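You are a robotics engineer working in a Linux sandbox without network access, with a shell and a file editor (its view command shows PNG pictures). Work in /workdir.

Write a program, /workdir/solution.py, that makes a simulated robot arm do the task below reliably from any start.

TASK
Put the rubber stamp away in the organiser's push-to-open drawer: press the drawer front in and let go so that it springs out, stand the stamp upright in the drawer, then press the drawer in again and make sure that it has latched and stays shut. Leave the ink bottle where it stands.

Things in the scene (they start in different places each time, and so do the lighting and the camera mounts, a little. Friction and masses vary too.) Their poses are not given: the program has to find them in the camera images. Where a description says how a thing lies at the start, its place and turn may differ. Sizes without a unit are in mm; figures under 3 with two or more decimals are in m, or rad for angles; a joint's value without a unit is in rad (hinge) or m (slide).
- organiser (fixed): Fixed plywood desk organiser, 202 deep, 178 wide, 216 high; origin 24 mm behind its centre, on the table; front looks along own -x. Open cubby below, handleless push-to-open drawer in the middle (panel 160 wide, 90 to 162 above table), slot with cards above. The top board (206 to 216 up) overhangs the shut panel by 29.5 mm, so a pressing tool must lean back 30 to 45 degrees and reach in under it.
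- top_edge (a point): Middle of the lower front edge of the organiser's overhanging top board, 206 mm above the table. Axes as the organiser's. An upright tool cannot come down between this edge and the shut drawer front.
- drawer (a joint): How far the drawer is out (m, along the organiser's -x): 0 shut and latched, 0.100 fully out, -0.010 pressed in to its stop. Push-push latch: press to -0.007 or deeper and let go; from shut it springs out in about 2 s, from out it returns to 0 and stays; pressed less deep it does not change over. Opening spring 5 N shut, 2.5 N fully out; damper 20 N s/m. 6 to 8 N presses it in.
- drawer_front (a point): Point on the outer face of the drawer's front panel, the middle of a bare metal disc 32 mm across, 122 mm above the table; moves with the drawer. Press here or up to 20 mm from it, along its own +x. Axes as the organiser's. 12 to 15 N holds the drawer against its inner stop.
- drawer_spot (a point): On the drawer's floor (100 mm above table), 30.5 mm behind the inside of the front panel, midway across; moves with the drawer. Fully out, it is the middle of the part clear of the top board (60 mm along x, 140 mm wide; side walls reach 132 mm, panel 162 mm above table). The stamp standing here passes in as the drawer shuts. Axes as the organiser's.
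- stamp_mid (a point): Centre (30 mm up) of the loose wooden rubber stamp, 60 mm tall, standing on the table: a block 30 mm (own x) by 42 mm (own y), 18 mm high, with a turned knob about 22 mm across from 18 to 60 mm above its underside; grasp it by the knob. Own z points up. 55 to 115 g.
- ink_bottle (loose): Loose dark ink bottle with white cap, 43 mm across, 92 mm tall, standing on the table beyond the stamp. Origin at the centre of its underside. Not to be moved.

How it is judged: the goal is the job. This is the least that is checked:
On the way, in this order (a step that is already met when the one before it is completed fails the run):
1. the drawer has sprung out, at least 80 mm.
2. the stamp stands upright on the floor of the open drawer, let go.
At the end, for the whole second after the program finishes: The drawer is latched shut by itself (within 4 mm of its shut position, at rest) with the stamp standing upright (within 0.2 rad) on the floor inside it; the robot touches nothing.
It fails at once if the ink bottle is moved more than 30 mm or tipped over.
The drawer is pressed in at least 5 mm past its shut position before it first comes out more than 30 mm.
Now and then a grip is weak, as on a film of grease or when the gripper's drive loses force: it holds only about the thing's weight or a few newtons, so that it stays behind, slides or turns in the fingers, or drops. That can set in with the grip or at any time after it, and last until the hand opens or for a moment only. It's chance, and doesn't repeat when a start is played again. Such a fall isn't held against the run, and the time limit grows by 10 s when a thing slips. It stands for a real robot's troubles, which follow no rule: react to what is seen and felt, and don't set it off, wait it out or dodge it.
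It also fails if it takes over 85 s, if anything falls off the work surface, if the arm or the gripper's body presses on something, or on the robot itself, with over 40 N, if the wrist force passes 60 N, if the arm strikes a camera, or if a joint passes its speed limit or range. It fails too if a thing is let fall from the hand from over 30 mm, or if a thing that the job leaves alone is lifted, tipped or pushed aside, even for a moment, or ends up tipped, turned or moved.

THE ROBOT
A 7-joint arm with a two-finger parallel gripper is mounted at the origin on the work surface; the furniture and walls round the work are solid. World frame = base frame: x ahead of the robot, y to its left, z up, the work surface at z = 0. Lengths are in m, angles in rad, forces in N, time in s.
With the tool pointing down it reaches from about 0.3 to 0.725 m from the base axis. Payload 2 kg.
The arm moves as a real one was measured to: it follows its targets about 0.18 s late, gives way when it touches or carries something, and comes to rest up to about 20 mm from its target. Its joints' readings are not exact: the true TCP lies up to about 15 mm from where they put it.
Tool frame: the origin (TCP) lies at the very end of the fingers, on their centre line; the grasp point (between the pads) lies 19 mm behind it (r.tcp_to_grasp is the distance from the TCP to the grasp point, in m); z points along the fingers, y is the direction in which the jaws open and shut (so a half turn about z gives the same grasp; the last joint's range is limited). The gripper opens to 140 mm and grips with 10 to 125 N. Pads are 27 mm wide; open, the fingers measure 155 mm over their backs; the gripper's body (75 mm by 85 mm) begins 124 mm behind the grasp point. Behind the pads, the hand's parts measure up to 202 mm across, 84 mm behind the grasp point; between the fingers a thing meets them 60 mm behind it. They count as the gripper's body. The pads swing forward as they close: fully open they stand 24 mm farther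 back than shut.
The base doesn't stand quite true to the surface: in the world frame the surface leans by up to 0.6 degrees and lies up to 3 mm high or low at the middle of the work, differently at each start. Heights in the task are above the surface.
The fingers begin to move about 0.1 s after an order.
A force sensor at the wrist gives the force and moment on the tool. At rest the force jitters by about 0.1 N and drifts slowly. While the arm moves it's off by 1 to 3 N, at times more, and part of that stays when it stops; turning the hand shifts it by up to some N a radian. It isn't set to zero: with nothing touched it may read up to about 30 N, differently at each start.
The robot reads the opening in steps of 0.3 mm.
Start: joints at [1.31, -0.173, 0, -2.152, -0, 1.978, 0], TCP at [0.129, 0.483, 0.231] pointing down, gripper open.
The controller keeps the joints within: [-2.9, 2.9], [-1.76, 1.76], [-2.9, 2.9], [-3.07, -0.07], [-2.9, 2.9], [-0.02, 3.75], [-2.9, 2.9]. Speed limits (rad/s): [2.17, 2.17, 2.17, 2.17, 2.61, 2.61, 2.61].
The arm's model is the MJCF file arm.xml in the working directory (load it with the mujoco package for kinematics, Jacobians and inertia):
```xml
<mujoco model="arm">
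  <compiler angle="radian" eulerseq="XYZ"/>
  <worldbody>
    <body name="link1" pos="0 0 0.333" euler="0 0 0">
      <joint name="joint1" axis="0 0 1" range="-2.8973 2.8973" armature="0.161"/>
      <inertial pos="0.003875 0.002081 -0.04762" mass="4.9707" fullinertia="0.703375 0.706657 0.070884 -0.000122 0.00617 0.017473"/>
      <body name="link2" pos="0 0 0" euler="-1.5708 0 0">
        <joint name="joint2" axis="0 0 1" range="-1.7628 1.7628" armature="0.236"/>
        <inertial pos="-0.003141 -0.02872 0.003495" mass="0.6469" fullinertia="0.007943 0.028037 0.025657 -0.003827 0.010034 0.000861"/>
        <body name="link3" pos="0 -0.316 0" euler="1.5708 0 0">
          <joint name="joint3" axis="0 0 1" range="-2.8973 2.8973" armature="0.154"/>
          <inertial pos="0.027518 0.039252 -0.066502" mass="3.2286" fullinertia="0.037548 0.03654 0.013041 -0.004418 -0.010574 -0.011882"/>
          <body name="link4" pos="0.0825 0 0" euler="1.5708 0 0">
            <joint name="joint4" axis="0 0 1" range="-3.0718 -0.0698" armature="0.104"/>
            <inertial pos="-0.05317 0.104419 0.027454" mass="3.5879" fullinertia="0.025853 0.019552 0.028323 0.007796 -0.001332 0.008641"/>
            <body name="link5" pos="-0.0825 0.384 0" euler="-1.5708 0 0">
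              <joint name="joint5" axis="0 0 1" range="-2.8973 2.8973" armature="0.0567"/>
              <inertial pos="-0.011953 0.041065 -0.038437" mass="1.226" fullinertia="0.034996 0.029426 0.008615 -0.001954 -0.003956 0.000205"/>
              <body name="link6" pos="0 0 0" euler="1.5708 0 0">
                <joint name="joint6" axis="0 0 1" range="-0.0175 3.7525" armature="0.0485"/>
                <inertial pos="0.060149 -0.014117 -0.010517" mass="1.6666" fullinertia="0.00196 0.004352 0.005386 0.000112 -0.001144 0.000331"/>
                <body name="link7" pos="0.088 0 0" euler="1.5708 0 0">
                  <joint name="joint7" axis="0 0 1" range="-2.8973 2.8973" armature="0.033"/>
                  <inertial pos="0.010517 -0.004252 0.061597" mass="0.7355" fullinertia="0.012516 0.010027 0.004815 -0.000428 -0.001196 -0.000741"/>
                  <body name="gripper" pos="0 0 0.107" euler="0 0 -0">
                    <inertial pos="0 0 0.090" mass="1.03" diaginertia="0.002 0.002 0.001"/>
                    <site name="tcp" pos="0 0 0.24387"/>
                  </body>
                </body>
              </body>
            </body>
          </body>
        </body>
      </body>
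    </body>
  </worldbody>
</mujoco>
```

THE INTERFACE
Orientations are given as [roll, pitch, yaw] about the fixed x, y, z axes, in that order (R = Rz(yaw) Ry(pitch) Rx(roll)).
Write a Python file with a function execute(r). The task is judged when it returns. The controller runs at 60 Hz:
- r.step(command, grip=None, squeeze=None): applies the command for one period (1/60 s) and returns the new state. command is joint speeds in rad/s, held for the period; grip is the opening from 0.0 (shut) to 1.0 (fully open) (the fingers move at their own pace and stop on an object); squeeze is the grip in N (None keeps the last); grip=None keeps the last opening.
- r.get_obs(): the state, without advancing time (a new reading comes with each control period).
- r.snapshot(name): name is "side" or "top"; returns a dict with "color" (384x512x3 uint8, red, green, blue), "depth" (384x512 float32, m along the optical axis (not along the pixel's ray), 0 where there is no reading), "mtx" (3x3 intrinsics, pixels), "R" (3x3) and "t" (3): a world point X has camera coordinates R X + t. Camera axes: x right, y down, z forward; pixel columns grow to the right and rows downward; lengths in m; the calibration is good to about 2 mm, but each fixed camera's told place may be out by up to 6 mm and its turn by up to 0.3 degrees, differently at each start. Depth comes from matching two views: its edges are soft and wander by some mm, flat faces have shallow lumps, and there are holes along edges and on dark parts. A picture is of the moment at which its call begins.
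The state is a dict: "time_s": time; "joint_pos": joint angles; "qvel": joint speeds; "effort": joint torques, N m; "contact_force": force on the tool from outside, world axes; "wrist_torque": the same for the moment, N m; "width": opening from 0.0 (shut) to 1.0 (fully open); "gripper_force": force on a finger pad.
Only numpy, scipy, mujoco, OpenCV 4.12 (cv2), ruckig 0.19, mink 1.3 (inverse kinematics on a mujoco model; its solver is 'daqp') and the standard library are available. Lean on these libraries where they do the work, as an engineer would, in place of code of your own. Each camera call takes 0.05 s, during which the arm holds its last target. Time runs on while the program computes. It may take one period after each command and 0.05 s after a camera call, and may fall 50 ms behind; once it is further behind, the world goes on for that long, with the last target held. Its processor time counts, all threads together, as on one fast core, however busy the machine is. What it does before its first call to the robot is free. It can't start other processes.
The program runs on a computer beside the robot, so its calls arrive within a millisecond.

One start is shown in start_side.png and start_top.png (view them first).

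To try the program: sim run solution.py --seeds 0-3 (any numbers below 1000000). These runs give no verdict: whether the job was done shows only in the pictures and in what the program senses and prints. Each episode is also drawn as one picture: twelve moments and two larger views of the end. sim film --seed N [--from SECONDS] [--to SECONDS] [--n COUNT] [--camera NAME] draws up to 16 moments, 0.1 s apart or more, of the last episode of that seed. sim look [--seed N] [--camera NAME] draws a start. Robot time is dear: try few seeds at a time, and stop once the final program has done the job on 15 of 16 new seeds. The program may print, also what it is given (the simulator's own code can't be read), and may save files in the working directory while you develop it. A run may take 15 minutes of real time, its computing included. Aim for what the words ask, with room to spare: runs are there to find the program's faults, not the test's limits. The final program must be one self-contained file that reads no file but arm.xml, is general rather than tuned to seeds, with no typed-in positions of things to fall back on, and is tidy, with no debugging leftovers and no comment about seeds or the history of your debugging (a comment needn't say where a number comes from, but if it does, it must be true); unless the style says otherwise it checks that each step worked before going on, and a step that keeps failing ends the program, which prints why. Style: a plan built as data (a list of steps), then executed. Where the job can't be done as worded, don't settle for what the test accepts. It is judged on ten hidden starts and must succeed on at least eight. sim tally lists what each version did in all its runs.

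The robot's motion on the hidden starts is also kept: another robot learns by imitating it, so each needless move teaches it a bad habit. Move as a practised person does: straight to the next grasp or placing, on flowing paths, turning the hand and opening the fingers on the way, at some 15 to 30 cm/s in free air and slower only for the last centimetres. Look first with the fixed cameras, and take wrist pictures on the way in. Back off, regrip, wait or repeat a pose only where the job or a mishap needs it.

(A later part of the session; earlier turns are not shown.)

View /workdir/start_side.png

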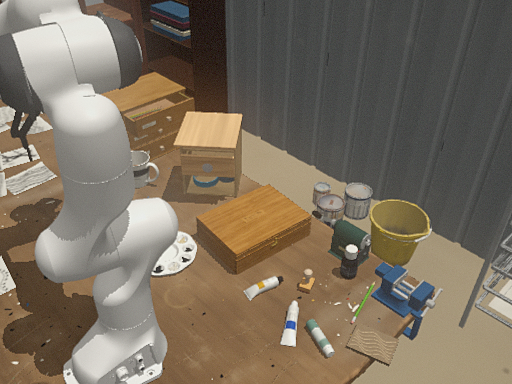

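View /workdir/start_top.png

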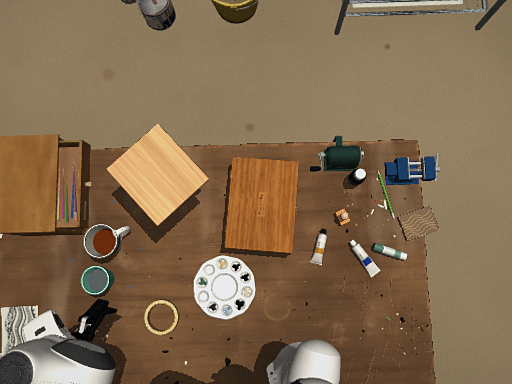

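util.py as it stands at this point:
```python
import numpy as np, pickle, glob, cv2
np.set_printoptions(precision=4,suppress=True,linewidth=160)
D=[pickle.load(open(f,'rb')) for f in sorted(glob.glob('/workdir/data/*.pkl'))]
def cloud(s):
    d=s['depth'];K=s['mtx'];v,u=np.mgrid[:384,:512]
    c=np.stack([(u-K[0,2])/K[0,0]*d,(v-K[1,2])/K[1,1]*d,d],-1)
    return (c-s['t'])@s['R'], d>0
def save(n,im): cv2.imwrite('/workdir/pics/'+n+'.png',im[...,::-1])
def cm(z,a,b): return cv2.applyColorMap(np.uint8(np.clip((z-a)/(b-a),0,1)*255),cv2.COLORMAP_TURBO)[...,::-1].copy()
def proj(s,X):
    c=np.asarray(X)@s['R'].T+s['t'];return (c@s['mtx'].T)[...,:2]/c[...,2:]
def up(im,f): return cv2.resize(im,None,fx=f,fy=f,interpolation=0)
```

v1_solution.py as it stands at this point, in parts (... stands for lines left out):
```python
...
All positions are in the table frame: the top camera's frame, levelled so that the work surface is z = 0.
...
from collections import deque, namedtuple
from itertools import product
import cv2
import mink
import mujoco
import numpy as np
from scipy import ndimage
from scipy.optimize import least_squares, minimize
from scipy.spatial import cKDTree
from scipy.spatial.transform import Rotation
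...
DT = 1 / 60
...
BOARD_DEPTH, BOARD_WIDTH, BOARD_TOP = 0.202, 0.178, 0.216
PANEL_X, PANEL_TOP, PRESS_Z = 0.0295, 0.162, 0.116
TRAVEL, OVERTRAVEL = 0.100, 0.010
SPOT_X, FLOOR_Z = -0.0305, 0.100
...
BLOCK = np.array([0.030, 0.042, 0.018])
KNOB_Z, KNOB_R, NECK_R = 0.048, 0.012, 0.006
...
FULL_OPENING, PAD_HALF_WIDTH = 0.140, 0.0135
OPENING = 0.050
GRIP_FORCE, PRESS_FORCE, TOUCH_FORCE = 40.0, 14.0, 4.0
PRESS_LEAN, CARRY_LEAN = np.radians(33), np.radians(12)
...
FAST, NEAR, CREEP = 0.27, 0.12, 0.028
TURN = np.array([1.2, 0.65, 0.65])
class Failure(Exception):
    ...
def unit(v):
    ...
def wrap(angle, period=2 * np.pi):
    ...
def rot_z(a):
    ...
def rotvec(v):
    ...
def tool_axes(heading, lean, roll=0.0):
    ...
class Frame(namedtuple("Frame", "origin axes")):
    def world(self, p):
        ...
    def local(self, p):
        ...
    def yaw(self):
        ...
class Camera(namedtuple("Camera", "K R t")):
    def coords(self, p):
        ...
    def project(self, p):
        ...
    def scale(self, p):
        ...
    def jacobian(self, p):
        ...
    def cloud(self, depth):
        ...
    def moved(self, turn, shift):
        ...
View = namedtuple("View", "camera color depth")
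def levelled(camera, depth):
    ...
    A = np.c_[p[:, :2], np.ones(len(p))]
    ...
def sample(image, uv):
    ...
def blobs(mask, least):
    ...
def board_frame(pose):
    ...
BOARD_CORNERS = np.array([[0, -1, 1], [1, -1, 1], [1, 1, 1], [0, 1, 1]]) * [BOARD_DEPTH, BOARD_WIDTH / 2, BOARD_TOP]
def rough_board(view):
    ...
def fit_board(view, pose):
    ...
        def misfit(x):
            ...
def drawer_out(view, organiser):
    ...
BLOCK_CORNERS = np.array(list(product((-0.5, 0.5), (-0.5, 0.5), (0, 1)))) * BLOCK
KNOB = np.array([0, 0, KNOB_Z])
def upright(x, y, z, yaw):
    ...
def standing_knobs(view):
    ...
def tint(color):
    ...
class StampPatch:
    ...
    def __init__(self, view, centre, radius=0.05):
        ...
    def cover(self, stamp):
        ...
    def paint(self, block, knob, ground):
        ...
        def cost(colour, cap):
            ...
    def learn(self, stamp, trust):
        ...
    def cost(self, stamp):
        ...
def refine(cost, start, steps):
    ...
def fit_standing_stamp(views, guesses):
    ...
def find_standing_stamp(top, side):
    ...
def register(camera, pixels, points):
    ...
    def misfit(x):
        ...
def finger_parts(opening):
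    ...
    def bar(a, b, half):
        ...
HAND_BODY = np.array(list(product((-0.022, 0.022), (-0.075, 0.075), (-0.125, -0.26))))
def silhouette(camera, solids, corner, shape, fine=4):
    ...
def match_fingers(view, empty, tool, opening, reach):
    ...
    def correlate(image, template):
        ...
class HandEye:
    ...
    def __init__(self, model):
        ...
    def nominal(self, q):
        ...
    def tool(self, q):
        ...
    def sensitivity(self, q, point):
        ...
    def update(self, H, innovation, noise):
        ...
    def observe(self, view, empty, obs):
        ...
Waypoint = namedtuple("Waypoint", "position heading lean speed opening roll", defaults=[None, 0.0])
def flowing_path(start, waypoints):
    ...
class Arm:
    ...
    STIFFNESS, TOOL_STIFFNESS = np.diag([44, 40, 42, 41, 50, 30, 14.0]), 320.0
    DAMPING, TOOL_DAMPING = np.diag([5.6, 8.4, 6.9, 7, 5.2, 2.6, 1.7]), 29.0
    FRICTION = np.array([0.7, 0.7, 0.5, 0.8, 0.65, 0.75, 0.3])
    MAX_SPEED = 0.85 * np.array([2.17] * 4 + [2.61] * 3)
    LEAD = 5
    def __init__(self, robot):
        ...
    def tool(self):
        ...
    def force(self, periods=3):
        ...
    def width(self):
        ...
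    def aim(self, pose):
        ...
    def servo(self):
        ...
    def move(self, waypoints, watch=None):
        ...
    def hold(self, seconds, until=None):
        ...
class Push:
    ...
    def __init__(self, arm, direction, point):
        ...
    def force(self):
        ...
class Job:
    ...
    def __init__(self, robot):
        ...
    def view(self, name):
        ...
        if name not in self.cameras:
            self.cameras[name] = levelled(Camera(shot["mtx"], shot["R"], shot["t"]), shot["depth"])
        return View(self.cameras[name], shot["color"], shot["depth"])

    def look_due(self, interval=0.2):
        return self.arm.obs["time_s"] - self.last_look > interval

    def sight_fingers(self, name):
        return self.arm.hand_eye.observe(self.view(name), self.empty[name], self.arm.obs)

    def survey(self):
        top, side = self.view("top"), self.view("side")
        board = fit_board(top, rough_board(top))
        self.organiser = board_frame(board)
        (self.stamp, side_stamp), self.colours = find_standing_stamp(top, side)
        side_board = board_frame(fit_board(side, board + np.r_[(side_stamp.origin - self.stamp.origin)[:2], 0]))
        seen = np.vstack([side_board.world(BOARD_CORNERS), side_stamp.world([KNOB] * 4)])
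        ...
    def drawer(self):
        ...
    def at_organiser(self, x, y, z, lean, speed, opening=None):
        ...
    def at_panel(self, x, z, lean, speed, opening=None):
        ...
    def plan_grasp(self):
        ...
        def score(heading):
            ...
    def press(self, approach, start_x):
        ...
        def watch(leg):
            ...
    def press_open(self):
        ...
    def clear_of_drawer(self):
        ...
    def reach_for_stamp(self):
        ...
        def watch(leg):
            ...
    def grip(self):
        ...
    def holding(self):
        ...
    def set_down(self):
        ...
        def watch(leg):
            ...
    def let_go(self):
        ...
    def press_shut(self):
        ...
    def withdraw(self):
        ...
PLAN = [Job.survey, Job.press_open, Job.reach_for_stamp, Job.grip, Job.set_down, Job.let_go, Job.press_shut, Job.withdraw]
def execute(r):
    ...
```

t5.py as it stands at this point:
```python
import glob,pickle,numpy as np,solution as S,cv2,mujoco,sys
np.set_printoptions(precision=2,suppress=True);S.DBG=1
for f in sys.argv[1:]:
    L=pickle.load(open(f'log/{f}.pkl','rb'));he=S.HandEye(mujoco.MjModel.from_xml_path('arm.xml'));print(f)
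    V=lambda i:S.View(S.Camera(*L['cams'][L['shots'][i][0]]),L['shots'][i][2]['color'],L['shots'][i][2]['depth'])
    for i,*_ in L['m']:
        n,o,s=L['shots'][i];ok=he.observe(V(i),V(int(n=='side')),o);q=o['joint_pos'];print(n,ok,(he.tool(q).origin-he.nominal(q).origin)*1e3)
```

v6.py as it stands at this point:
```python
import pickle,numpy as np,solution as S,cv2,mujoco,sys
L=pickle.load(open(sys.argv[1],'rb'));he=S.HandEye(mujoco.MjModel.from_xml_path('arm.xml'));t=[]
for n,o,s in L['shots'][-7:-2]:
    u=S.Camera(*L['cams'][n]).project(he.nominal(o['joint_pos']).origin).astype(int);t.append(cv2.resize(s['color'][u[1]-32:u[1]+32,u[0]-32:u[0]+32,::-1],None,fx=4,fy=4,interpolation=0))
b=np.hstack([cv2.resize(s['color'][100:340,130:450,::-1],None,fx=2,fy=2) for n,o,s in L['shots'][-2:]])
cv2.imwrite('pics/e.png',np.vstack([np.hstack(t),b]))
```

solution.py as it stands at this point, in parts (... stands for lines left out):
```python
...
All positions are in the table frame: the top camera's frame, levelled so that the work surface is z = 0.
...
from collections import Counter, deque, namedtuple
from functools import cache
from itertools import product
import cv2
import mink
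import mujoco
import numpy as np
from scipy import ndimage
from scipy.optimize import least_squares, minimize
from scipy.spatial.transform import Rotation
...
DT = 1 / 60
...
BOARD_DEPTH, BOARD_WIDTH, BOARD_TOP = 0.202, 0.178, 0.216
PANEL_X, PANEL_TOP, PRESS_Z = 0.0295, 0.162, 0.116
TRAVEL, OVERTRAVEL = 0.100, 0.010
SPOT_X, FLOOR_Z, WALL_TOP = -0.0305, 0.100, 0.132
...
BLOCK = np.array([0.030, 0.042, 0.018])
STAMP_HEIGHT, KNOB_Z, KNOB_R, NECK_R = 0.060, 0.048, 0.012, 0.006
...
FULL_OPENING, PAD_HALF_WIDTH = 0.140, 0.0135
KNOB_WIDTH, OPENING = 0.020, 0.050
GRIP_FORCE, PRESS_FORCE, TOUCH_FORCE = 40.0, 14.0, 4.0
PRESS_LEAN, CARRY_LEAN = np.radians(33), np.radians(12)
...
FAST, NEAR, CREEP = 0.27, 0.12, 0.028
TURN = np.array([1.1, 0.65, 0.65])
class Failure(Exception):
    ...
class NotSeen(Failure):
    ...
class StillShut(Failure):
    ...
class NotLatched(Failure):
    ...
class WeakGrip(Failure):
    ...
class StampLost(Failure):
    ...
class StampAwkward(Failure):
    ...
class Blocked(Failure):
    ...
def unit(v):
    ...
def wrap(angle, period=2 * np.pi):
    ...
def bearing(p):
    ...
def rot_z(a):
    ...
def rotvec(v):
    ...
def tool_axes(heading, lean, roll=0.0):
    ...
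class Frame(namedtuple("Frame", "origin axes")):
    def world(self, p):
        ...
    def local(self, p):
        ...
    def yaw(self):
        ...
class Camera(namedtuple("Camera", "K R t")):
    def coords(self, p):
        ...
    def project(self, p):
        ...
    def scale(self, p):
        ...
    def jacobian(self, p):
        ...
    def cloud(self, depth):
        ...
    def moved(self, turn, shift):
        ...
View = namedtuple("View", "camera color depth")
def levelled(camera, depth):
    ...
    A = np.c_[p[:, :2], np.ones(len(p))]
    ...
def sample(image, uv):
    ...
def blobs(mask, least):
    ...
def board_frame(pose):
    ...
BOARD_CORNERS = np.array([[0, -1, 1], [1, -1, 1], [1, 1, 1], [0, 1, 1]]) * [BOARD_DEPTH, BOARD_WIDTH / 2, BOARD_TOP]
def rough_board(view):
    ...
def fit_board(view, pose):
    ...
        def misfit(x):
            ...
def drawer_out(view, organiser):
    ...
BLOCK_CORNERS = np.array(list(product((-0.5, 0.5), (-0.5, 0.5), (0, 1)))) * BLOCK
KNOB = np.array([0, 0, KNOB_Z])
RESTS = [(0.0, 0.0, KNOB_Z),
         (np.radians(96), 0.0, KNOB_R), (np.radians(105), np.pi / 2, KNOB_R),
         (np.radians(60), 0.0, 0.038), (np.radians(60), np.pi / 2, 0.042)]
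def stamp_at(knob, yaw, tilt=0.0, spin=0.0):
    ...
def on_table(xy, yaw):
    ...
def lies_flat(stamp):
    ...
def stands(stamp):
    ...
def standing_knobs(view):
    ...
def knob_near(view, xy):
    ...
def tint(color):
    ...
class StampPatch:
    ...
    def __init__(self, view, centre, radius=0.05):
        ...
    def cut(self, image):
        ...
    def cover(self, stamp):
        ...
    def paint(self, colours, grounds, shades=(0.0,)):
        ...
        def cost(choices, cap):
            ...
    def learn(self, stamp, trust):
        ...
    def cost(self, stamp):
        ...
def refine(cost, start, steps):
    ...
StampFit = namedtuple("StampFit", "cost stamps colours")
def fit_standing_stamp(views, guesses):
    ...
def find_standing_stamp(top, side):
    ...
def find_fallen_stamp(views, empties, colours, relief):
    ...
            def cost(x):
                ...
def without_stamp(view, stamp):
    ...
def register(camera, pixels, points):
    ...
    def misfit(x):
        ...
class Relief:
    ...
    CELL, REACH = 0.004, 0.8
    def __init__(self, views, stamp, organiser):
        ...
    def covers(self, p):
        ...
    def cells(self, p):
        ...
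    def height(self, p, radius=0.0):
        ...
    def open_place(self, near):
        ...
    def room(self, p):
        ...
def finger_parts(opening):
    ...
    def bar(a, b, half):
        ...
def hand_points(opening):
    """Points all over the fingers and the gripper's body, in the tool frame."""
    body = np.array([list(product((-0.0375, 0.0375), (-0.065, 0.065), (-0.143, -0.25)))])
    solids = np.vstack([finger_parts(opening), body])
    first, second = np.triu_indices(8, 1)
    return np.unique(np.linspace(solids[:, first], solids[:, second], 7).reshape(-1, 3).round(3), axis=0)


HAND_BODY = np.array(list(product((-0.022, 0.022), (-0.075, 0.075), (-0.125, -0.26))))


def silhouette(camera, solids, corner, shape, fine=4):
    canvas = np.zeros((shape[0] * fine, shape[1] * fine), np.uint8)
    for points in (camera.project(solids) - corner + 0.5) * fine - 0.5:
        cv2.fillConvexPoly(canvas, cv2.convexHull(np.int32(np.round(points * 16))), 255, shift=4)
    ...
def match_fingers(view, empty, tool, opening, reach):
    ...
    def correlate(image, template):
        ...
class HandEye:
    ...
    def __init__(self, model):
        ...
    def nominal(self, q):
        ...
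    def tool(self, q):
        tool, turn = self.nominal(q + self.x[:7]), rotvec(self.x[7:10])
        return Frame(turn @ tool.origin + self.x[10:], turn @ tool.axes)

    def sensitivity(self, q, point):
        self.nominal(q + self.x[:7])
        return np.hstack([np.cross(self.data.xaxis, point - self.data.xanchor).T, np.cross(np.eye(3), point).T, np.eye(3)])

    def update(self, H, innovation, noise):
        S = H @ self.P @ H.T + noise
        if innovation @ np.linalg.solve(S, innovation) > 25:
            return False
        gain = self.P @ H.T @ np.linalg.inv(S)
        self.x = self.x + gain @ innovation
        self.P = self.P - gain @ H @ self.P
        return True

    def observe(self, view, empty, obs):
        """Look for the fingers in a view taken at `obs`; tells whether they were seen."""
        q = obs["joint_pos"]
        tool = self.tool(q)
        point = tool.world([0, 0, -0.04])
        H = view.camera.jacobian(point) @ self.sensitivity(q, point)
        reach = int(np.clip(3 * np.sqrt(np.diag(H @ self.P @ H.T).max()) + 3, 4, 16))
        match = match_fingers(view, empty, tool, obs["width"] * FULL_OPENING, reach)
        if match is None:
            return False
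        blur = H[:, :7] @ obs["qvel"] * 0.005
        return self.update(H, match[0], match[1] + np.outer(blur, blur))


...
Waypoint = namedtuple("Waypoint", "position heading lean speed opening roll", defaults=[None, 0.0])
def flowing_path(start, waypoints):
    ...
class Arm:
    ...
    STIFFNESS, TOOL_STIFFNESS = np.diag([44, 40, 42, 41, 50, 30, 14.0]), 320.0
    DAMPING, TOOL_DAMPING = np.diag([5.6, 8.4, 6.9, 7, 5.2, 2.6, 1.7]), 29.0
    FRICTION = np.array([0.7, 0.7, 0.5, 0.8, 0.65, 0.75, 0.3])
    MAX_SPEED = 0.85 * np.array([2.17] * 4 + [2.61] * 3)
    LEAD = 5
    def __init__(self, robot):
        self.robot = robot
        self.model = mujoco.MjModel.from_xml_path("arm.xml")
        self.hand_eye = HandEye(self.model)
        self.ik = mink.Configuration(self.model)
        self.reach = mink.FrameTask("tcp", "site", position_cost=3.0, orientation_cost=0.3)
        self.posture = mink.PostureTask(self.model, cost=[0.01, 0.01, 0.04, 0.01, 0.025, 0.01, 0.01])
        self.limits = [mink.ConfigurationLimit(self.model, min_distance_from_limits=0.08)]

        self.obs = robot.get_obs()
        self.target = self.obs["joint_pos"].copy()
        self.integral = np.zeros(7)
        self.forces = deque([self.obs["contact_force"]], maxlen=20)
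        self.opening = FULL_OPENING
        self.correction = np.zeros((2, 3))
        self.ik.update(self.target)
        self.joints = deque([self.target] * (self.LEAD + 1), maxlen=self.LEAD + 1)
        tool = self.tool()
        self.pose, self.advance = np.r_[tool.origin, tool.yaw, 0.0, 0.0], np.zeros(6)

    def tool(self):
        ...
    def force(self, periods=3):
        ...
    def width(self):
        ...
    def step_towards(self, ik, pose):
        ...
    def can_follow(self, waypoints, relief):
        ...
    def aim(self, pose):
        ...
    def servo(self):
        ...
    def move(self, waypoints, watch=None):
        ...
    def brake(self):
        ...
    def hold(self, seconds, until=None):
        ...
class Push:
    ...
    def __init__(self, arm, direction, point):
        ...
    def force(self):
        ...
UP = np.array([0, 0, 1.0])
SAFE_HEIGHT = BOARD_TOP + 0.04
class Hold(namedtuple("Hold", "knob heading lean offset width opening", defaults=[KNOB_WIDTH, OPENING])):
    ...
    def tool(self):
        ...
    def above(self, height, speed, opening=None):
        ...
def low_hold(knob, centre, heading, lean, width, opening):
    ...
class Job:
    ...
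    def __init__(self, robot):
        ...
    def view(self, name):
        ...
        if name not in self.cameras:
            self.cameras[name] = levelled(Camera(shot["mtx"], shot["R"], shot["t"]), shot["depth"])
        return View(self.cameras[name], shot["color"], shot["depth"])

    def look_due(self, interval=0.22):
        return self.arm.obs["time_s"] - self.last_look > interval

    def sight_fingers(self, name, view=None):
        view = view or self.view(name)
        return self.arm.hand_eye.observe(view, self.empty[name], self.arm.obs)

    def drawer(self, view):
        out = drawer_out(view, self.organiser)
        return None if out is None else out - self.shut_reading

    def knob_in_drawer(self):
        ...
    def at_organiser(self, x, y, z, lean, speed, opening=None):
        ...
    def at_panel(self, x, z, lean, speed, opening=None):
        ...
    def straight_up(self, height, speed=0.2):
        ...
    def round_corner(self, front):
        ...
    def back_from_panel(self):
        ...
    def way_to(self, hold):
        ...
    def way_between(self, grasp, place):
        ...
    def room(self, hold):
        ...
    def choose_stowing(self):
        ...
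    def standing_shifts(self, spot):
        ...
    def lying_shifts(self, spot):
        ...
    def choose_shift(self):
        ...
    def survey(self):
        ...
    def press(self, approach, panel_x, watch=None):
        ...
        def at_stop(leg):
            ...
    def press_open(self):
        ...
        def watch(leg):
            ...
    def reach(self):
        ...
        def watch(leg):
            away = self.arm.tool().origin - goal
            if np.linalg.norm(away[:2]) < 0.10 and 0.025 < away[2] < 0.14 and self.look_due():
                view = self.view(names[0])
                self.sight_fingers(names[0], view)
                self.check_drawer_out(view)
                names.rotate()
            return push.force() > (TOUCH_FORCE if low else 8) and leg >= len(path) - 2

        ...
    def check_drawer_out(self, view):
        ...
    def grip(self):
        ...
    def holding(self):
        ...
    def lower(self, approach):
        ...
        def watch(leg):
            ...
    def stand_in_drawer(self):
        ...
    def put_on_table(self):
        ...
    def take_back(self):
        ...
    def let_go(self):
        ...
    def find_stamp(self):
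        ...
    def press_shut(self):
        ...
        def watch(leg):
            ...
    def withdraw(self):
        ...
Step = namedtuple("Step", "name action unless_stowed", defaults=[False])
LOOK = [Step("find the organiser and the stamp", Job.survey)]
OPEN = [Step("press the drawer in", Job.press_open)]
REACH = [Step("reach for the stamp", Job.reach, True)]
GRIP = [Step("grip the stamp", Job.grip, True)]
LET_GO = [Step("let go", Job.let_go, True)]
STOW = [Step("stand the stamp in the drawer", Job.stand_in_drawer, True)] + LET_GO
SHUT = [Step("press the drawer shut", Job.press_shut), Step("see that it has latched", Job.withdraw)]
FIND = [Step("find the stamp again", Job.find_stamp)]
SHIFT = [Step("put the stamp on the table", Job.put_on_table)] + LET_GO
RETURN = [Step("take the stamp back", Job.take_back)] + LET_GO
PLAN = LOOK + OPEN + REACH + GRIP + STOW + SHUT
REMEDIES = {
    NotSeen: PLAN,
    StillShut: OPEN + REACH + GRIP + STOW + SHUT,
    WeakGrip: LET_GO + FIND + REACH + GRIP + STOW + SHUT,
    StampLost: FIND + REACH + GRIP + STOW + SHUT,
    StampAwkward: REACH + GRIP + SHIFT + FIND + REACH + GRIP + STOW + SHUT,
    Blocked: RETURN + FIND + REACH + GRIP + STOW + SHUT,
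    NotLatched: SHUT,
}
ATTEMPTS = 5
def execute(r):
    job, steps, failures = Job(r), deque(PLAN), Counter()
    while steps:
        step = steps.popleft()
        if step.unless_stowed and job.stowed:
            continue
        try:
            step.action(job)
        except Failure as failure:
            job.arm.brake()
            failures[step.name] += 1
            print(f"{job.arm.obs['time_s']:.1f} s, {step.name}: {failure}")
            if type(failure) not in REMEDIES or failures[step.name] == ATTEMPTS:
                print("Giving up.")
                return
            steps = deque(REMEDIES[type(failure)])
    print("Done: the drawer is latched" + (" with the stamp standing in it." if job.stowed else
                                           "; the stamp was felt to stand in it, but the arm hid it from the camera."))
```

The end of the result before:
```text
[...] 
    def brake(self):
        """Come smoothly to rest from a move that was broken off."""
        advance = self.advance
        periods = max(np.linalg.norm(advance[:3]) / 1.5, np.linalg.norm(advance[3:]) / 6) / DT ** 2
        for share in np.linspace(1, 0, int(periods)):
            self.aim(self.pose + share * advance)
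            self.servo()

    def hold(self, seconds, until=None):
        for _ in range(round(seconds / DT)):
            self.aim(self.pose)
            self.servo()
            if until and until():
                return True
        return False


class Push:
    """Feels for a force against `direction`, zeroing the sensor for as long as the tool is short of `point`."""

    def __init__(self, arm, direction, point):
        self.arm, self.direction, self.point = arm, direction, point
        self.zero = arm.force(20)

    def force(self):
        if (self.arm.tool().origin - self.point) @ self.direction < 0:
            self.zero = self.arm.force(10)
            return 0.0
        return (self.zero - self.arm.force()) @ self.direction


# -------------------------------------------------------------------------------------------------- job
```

```bash
cd /workdir; python - <<'E'
s=open('solution.py').read()
for n,d in dict(NotSeen="The first pictures did not show all that is needed.",StillShut="The drawer stayed in after being pressed.",NotLatched="The drawer came out again after being pressed shut.",WeakGrip="The fingers closed on the stamp without force.",StampLost="The stamp is not where it was thought to be.",StampAwkward="The stamp must be moved or stood up before it can go into the drawer.",Blocked="The stamp is in the hand but could not be set down.").items():
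    s=s.replace(f"class {n}(Failure):\n    pass\n",f'class {n}(Failure):\n    """{d}"""\n')
s=s.replace('''        if innovation @ np.linalg.solve(S, innovation) > 25:
            return False
        gain = self.P @ H.T @ np.linalg.inv(S)
        self.x = self.x + gain @ innovation
        self.P = self.P - gain @ H @ self.P
        return True
''','''        if innovation @ np.linalg.solve(S, innovation) < 25:
            gain = self.P @ H.T @ np.linalg.inv(S)
            self.x = self.x + gain @ innovation
            self.P = self.P - gain @ H @ self.P
''').replace('''    def update(self, H, innovation, noise):
''','''    def update(self, H, innovation, noise):
        """Take in a measurement, unless it is implausibly far from what was expected."""
''')
s=s.replace("taken at `obs`; tells whether they were seen.","taken at `obs`, and learn from where they are.")
s=s.replace('''        if match is None:
            return False
        blur = H[:, :7] @ obs["qvel"] * 0.005
        return self.update(H, match[0], match[1] + np.outer(blur, blur))
''','''        if match:
            blur = H[:, :7] @ obs["qvel"] * 0.005
            self.update(H, match[0], match[1] + np.outer(blur, blur))
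''')
s=s.replace('''    def sight_fingers(self, name, view=None):
        view = view or self.view(name)
        return self.arm.hand_eye.observe(view, self.empty[name], self.arm.obs)
''','''    def sight_fingers(self, name):
        view = self.view(name)
        self.arm.hand_eye.observe(view, self.empty[name], self.arm.obs)
        return view
''').replace('''                view = self.view(names[0])
                self.sight_fingers(names[0], view)
                self.check_drawer_out(view)
''','''                self.check_drawer_out(self.sight_fingers(names[0]))
''')
s=s.replace('''    print("Done: the drawer is latched" + (" with the stamp standing in it." if job.stowed else
                                           "; the stamp was felt to stand in it, but the arm hid it from the camera."))''','''    print("Done: the drawer is latched.", "The stamp was seen standing in it." if job.stowed else
          "The stamp was set down in it, but the arm hid it from the camera.")''')
s=s.replace("HAND_BODY = np.array(","# The part of the hand that is left out when matching the fingers.\nHAND_BODY = np.array(")
s=s.replace("        self.joints = deque([self.target] * (self.LEAD + 1), maxlen=self.LEAD + 1)","        self.joints = deque([self.target] * (self.LEAD + 1), maxlen=self.LEAD + 1)  # from now to LEAD periods ahead")
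open('solution.py','w').write(s)
E
grep -n "DEV\|DBG\|seed\|print" solution.py; sim run solution.py --seeds 200-207 | grep -v drawn
```

```text
1220:            print(f"{job.arm.obs['time_s']:.1f} s, {step.name}: {failure}")
1222:                print("Giving up.")
1225:    print("Done: the drawer is latched.", "The stamp was seen standing in it." if job.stowed else
seed 200: ran (17.74 s, 0.11 s of it while the program computed)
  peaks (forces smoothed over 0.04 s; joint_speed as a share of its limit): {'wrist_N': 21.02, 'joint_speed': 0.77}
  printed:
    Done: the drawer is latched. The stamp was seen standing in it.
seed 201: ran (19.19 s, 0.09 s of it while the program computed)
  peaks (forces smoothed over 0.04 s; joint_speed as a share of its limit): {'wrist_N': 21.05, 'joint_speed': 0.54}
  printed:
    Done: the drawer is latched. The stamp was seen standing in it.
seed 202: ran (18.3 s, 0.1 s of it while the program computed)
  peaks (forces smoothed over 0.04 s; joint_speed as a share of its limit): {'wrist_N': 21.72, 'joint_speed': 0.55}
  printed:
    Done: the drawer is latched. The stamp was seen standing in it.
seed 203: ran (18.87 s, 0.11 s of it while the program computed)
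  peaks (forces smoothed over 0.04 s; joint_speed as a share of its limit): {'wrist_N': 19.87, 'joint_speed': 0.51}
  printed:
    Done: the drawer is latched. The stamp was seen standing in it.
seed 204: ran (18.23 s, 0.08 s of it while the program computed)
  peaks (forces smoothed over 0.04 s; joint_speed as a share of its limit): {'wrist_N': 20.83, 'joint_speed': 0.52}
  printed:
    Done: the drawer is latched. The stamp was seen standing in it.
seed 205: ran (18.42 s, 0.09 s of it while the program computed)
  peaks (forces smoothed over 0.04 s; joint_speed as a share of its limit): {'wrist_N': 21.31, 'joint_speed': 0.51}
  printed:
    Done: the drawer is latched. The stamp was seen standing in it.
seed 206: ran (20.72 s, 0.09 s of it while the program computed)
  peaks (forces smoothed over 0.04 s; joint_speed as a share of its limit): {'wrist_N': 21.03, 'joint_speed': 0.51}
  printed:
    8.3 s, stand the stamp in the drawer: the stamp slipped out of the fingers
    Done: the drawer is latched. The stamp was seen standing in it.
seed 207: ran (18.74 s, 0.09 s of it while the program computed)
  peaks (forces smoothed over 0.04 s; joint_speed as a share of its limit): {'wrist_N': 22.58, 'joint_speed': 0.53}
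  printed:
    Done: the drawer is latched. The stamp was seen standing in it.
8 run
```

```bash
cd /workdir; sim run solution.py --seeds 208-215 | grep -v drawn; sim tally solution.py | tail -20; python - <<'E'
import cv2,glob,numpy as np,os
t=[]
for s in range(200,216):
    f=sorted(glob.glob(f'/workdir/pics/film_*_{s}.png'),key=os.path.getmtime)[-1];im=cv2.imread(f)
    a=cv2.resize(im[50:200,90:270],(204,170));b=cv2.resize(im[675+100:675+400,600+180:600+540],(204,170),interpolation=cv2.INTER_AREA)
    cv2.putText(a,str(s),(3,14),0,.5,(0,255,255));t.append(np.hstack([a,b]))
cv2.imwrite('/workdir/pics/ends.png',np.vstack([np.hstack(t[i:i+4]) for i in range(0,16,4)]))
E
```

View /workdir/pics/ends.png

```text
seed 208: ran (18.82 s, 0.09 s of it while the program computed)
  peaks (forces smoothed over 0.04 s; joint_speed as a share of its limit): {'wrist_N': 21.1, 'joint_speed': 0.54}
  printed:
    Done: the drawer is latched. The stamp was seen standing in it.
seed 209: ran (18.88 s, 0.08 s of it while the program computed)
  peaks (forces smoothed over 0.04 s; joint_speed as a share of its limit): {'wrist_N': 20.59, 'joint_speed': 0.52}
  printed:
    Done: the drawer is latched. The stamp was seen standing in it.
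seed 210: ran (20.62 s, 0.09 s of it while the program computed)
  peaks (forces smoothed over 0.04 s; joint_speed as a share of its limit): {'wrist_N': 20.55, 'joint_speed': 0.54}
  printed:
    8.3 s, stand the stamp in the drawer: the stamp slipped out of the fingers
    Done: the drawer is latched. The stamp was seen standing in it.
seed 211: ran (18.56 s, 0.09 s of it while the program computed)
  peaks (forces smoothed over 0.04 s; joint_speed as a share of its limit): {'wrist_N': 19.99, 'joint_speed': 0.53}
  printed:
    Done: the drawer is latched. The stamp was seen standing in it.
seed 212: ran (19.03 s, 0.08 s of it while the program computed)
  peaks (forces smoothed over 0.04 s; joint_speed as a share of its limit): {'wrist_N': 20.15, 'joint_speed': 0.53}
  printed:
    Done: the drawer is latched. The stamp was seen standing in it.
seed 213: ran (18.77 s, 0.09 s of it while the program computed)
  peaks (forces smoothed over 0.04 s; joint_speed as a share of its limit): {'wrist_N': 20.29, 'joint_speed': 0.51}
  printed:
    Done: the drawer is latched. The stamp was seen standing in it.
seed 214: ran (19.27 s, 0.09 s of it while the program computed)
  peaks (forces smoothed over 0.04 s; joint_speed as a share of its limit): {'wrist_N': 22.03, 'joint_speed': 0.56}
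  printed:
    Done: the drawer is latched. The stamp was seen standing in it.
seed 215: ran (17.85 s, 0.08 s of it while the program computed)
  peaks (forces smoothed over 0.04 s; joint_speed as a share of its limit): {'wrist_N': 19.77, 'joint_speed': 0.78}
  printed:
    Done: the drawer is latched. The stamp was set down in it, but the arm hid it from the camera.
8 run
version 1, grab.py: 12 runs, on seeds 0-11; peak wrist force 0 N, highest fall 0 mm, largest shift of a thing to be left alone 0 mm
version 2, ex1.py: 1 runs, on seeds 0; peak wrist force 32 N, highest fall 0 mm, largest shift of a thing to be left alone 0 mm
version 3, dev.py: 13 runs, on seeds 0-7; peak wrist force 28 N, highest fall 0 mm, largest shift of a thing to be left alone 0 mm
version 4, ex2.py: 1 runs, on seeds 3; peak wrist force 3 N, highest fall 116 mm, largest shift of a thing to be left alone 0 mm
version 5, ex3.py: 4 runs, on seeds 8-11; peak wrist force 40 N, highest fall 695 mm, largest shift of a thing to be left alone 0 mm
version 6, ex4.py: 6 runs, on seeds 8-13; peak wrist force 22 N, highest fall 82 mm, largest shift of a thing to be left alone 20 mm
version 7, ex4.py: 5 runs, on seeds 8,10,13-15; peak wrist force 22 N, highest fall 71 mm, largest shift of a thing to be left alone 0 mm
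version 8, ex5.py: 1 runs, on seeds 16; peak wrist force 20 N, highest fall 0 mm, largest shift of a thing to be left alone 0 mm
version 9, grab.py: 32 runs, on seeds 100-131; peak wrist force 0 N, highest fall 0 mm, largest shift of a thing to be left alone 0 mm
version 10, dev.py: 1 runs, on seeds 109; peak wrist force 21 N, highest fall 0 mm, largest shift of a thing to be left alone 0 mm
version 11, ex6.py: 3 runs, on seeds 106,110,126; peak wrist force 23 N, highest fall 0 mm, largest shift of a thing to be left alone 0 mm
version 12, solution.py as it stands: 16 runs, on seeds 200-215; peak wrist force 23 N, highest fall 0 mm, largest shift of a thing to be left alone 0 mm
```

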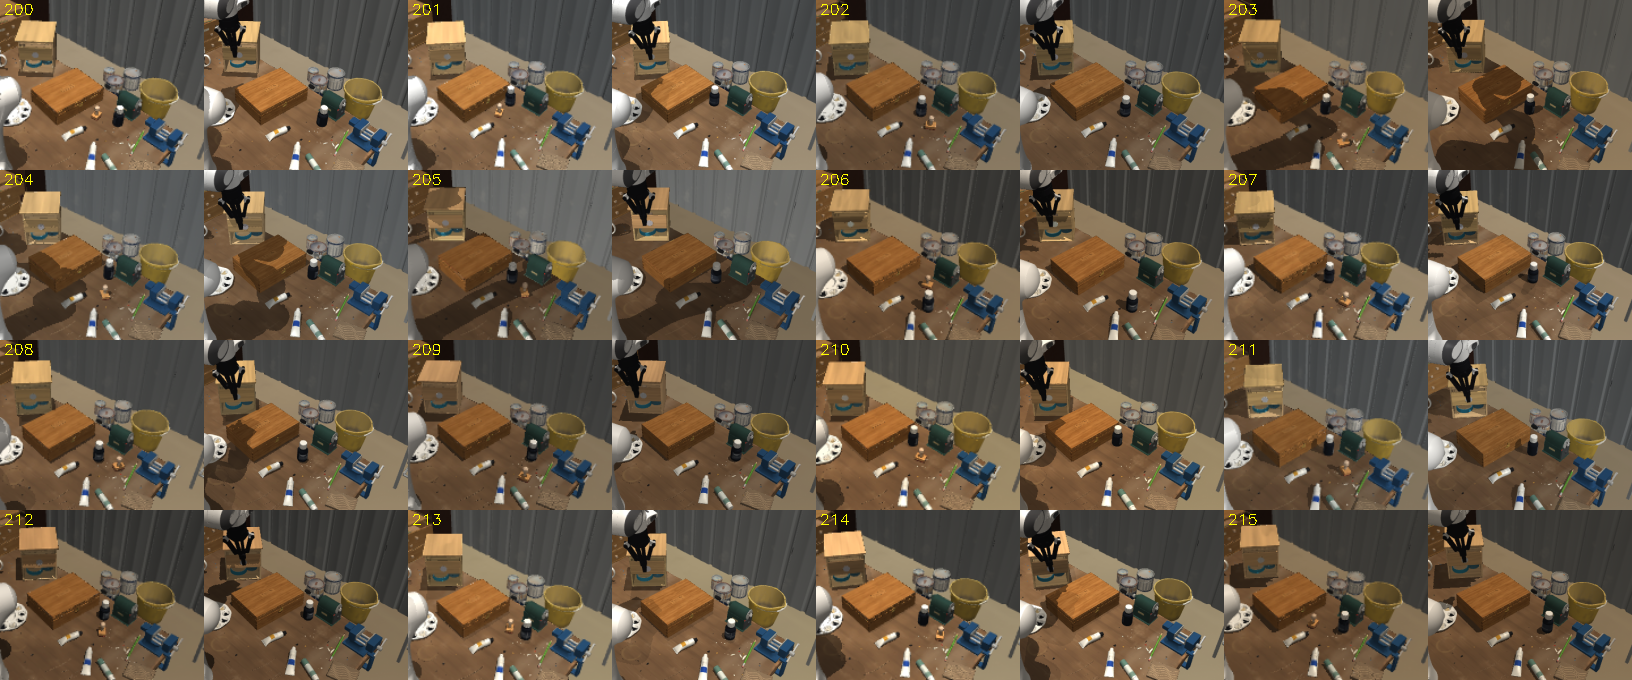

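```bash
cd /workdir; sim film --seed 215 --from 11.6 --to 14.6 --n 12 --camera top; sim look --seed 206 --camera side; sim look --seed 206 --camera top; python - <<'E'
import pickle,cv2,numpy as np,glob,os
rows=[]
for f in ('028434','035431'):
    L=pickle.load(open(f'log/{f}.pkl','rb'));t=[]
    sh=L['shots']
    for k,(n,o,s) in enumerate(sh):
        if n=='top' and s is not None and k+1<len(sh) and sh[k+1][1]['time_s']-o['time_s']<.11:
            im=cv2.resize(s['color'][140:240,290:390,::-1],None,fx=2.5,fy=2.5);cv2.putText(im,'%.1f'%o['time_s'],(3,14),0,.5,(0,255,255));t.append(im)
    rows.append(np.hstack((t+[t[0]*0]*5)[:5]))
l=sorted(glob.glob('pics/look_*'),key=os.path.getmtime)[-2:]
rows.append(np.hstack([cv2.resize(cv2.imread(l[0])[220:320,270:370],None,fx=2.5,fy=2.5),cv2.resize(cv2.imread(l[1])[140:240,290:390],None,fx=2.5,fy=2.5)]+[t[0]*0]*3))
cv2.imwrite('pics/e.png',np.vstack(rows))
E
ls pics/part*215*
```

View /workdir/pics/e.png

View /workdir/pics/part_5_215.png

```text
picture: /workdir/pics/part_5_215.png
picture: /workdir/pics/look_11.png
picture: /workdir/pics/look_12.png
pics/part_5_215.png
```

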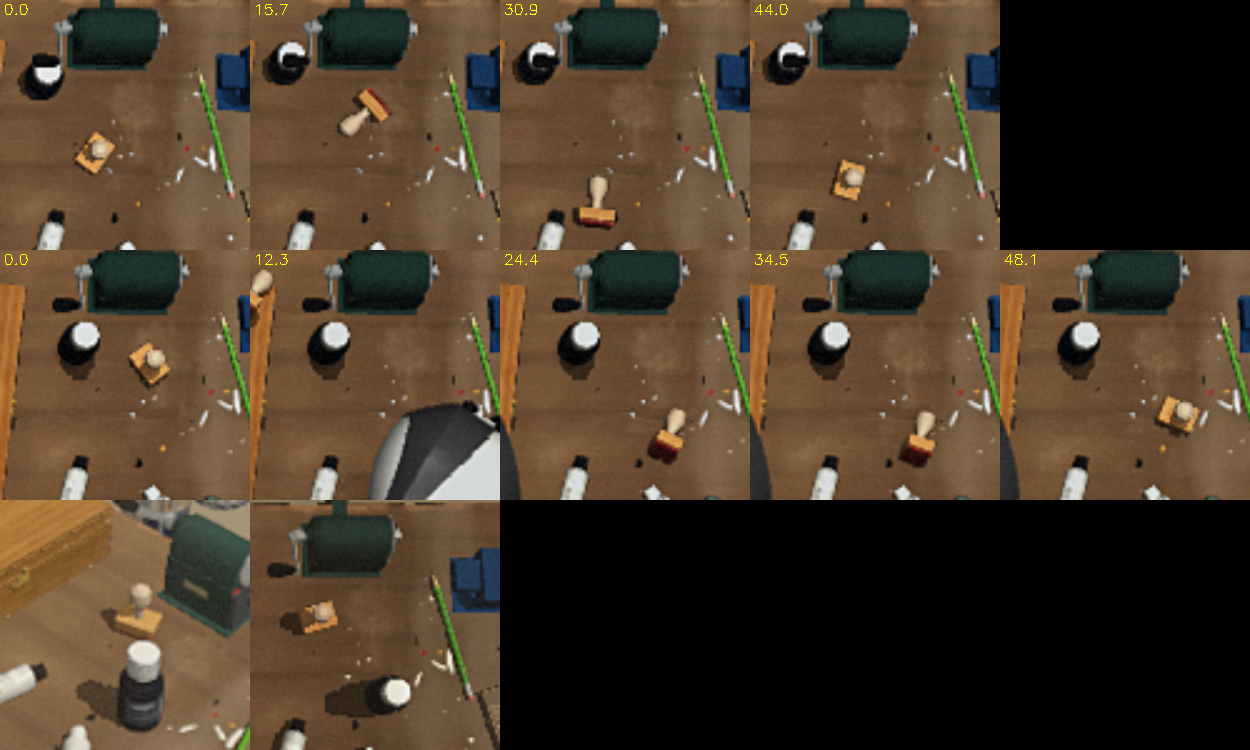

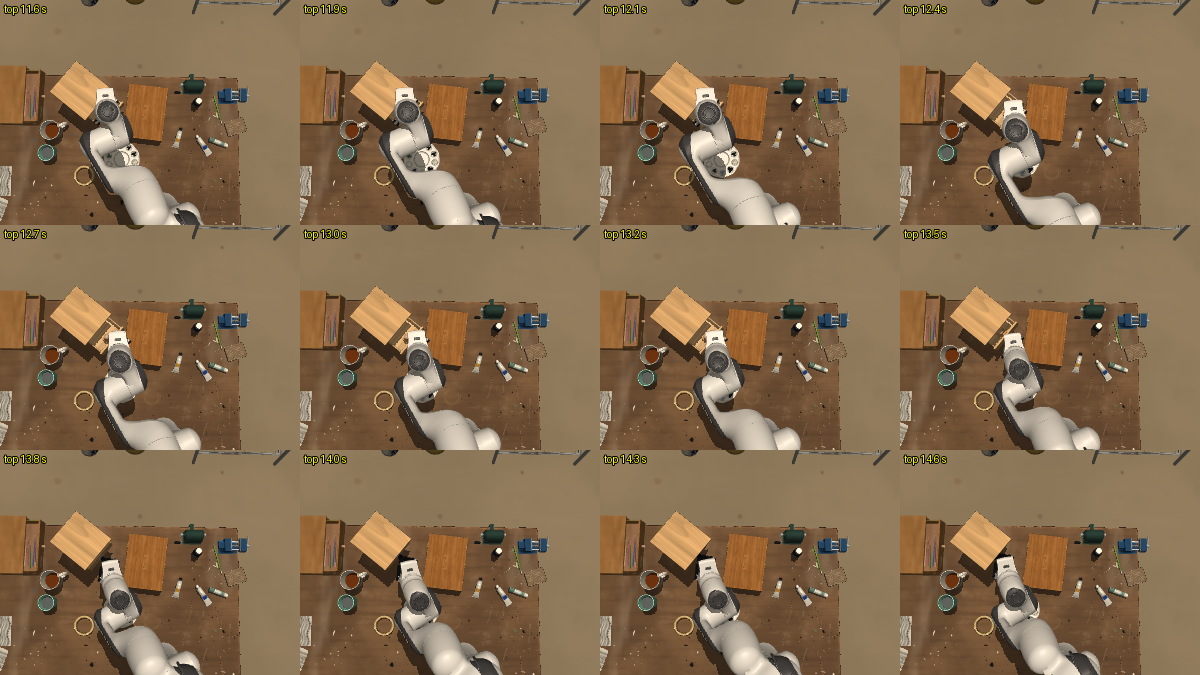

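```bash
cd /workdir; sim film --seed 215 --from 12.9 --to 13.3 --n 2 --camera top; sim film --seed 215 --from 12.2 --to 12.4 --n 2 --camera side; python - <<'E'
import cv2,glob,numpy as np
t=[]
for f,c in (('pics/part_6_215.png',(.35,.5)),('pics/part_7_215.png',(.42,.45))):
    im=cv2.imread(f);print(im.shape);h=im.shape[0];w=h*4//3
    for k in (0,1):
        x=int(k*w+c[0]*w);y=int(c[1]*h);r=h//9;t.append(cv2.resize(im[y-r:y+r,x-r:x+r],(350,350),interpolation=cv2.INTER_CUBIC))
cv2.imwrite('pics/e.png',np.hstack(t))
E
cat > t9.py <<'E'
from util import *
import solution as S,copy
class R:
    tcp_to_grasp=.0188
    def __init__(s,d): s.d=d
    def get_obs(s): return s.d['obs']
    def snapshot(s,n): return s.d[n][0]
for dist in (.10,.085,.07):
  o=[]
  for d in D[:12]:
    j=S.Job(R(d));j.survey();d=copy.deepcopy(d);s=d['side'][0];cam=j.cameras['side']
    to=(-cam.R.T@cam.t-j.stamp.origin)*[1,1,0];b=j.stamp.origin+dist*S.unit(to);a=np.linspace(0,6.28,20)
    for r,z0,z1,col in ((.0215,0,.068,(30,32,40)),(.015,.07,.092,(225,222,215))):
        P=np.vstack([b+np.c_[r*np.cos(a),r*np.sin(a),a*0+z] for z in (z0,z1)]);m=cv2.fillConvexPoly(np.zeros((384,512),'u1'),cv2.convexHull(np.int32(cam.project(P)+.5)),1)>0
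        s['color'][m]=col;s['depth'][m]=cam.coords(b+[0,0,z1-.005])[2]
    k=S.Job(R(d))
    try: k.survey();o.append('%.1fmm/%.0fdeg'%(np.linalg.norm(k.cameras['side'].project(j.stamp.world(S.KNOB))-cam.project(j.stamp.world(S.KNOB)))*2.6,np.degrees(S.wrap(k.stamp.yaw-j.stamp.yaw,np.pi))))
    except S.Failure as e: o.append('FAIL')
  print(dist,*o)
E
python t9.py
```

View /workdir/pics/e.png

```text
picture: /workdir/pics/part_6_215.png
picture: /workdir/pics/part_7_215.png
(450, 1200, 3)
(450, 1200, 3)
0.1 0.1mm/0deg 0.1mm/0deg 0.2mm/0deg 0.1mm/0deg 0.0mm/0deg 0.1mm/-2deg 0.2mm/0deg 0.1mm/-2deg 0.2mm/0deg 0.1mm/0deg FAIL 0.6mm/0deg
0.085 FAIL FAIL FAIL FAIL FAIL FAIL FAIL FAIL FAIL FAIL FAIL FAIL
0.07 FAIL FAIL FAIL FAIL FAIL FAIL FAIL FAIL FAIL FAIL FAIL FAIL
```

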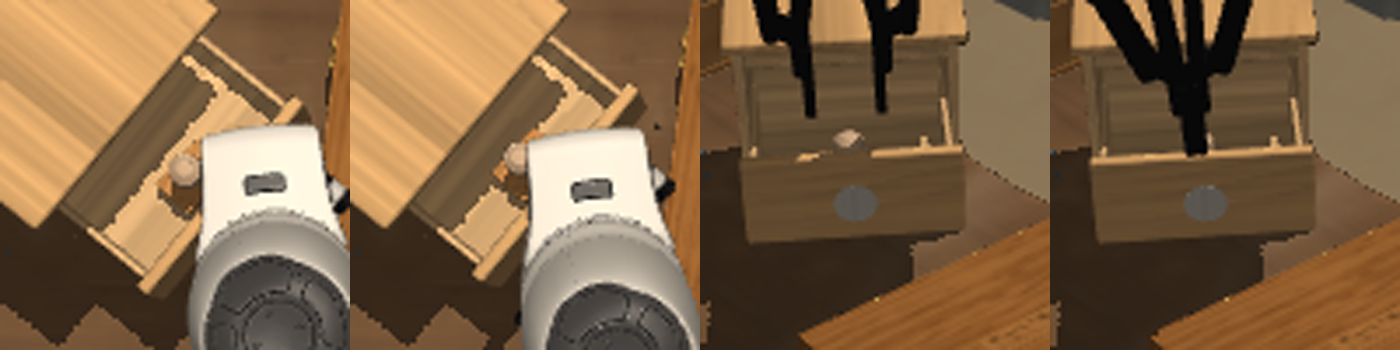

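```bash
cd /workdir && sim tally | tail -40; ls -la solution.py; python -m py_compile solution.py && echo compiled; grep -n -i -E "seed|debug|DBG|DEV\b|open\(|np\.save|imwrite" solution.py
```

```text
version 1, grab.py: 12 runs, on seeds 0-11; peak wrist force 0 N, highest fall 0 mm, largest shift of a thing to be left alone 0 mm
version 2, ex1.py: 1 runs, on seeds 0; peak wrist force 32 N, highest fall 0 mm, largest shift of a thing to be left alone 0 mm
version 3, dev.py: 13 runs, on seeds 0-7; peak wrist force 28 N, highest fall 0 mm, largest shift of a thing to be left alone 0 mm
version 4, ex2.py: 1 runs, on seeds 3; peak wrist force 3 N, highest fall 116 mm, largest shift of a thing to be left alone 0 mm
version 5, ex3.py: 4 runs, on seeds 8-11; peak wrist force 40 N, highest fall 695 mm, largest shift of a thing to be left alone 0 mm
version 6, ex4.py: 6 runs, on seeds 8-13; peak wrist force 22 N, highest fall 82 mm, largest shift of a thing to be left alone 20 mm
version 7, ex4.py: 5 runs, on seeds 8,10,13-15; peak wrist force 22 N, highest fall 71 mm, largest shift of a thing to be left alone 0 mm
version 8, ex5.py: 1 runs, on seeds 16; peak wrist force 20 N, highest fall 0 mm, largest shift of a thing to be left alone 0 mm
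version 9, grab.py: 32 runs, on seeds 100-131; peak wrist force 0 N, highest fall 0 mm, largest shift of a thing to be left alone 0 mm
version 10, dev.py: 1 runs, on seeds 109; peak wrist force 21 N, highest fall 0 mm, largest shift of a thing to be left alone 0 mm
version 11, ex6.py: 3 runs, on seeds 106,110,126; peak wrist force 23 N, highest fall 0 mm, largest shift of a thing to be left alone 0 mm
version 12, solution.py as it stands: 16 runs, on seeds 200-215; peak wrist force 23 N, highest fall 0 mm, largest shift of a thing to be left alone 0 mm
-rw-r--r-- 1 agent agent 58019 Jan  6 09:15 solution.py
compiled
1018:    def press_open(self):
```

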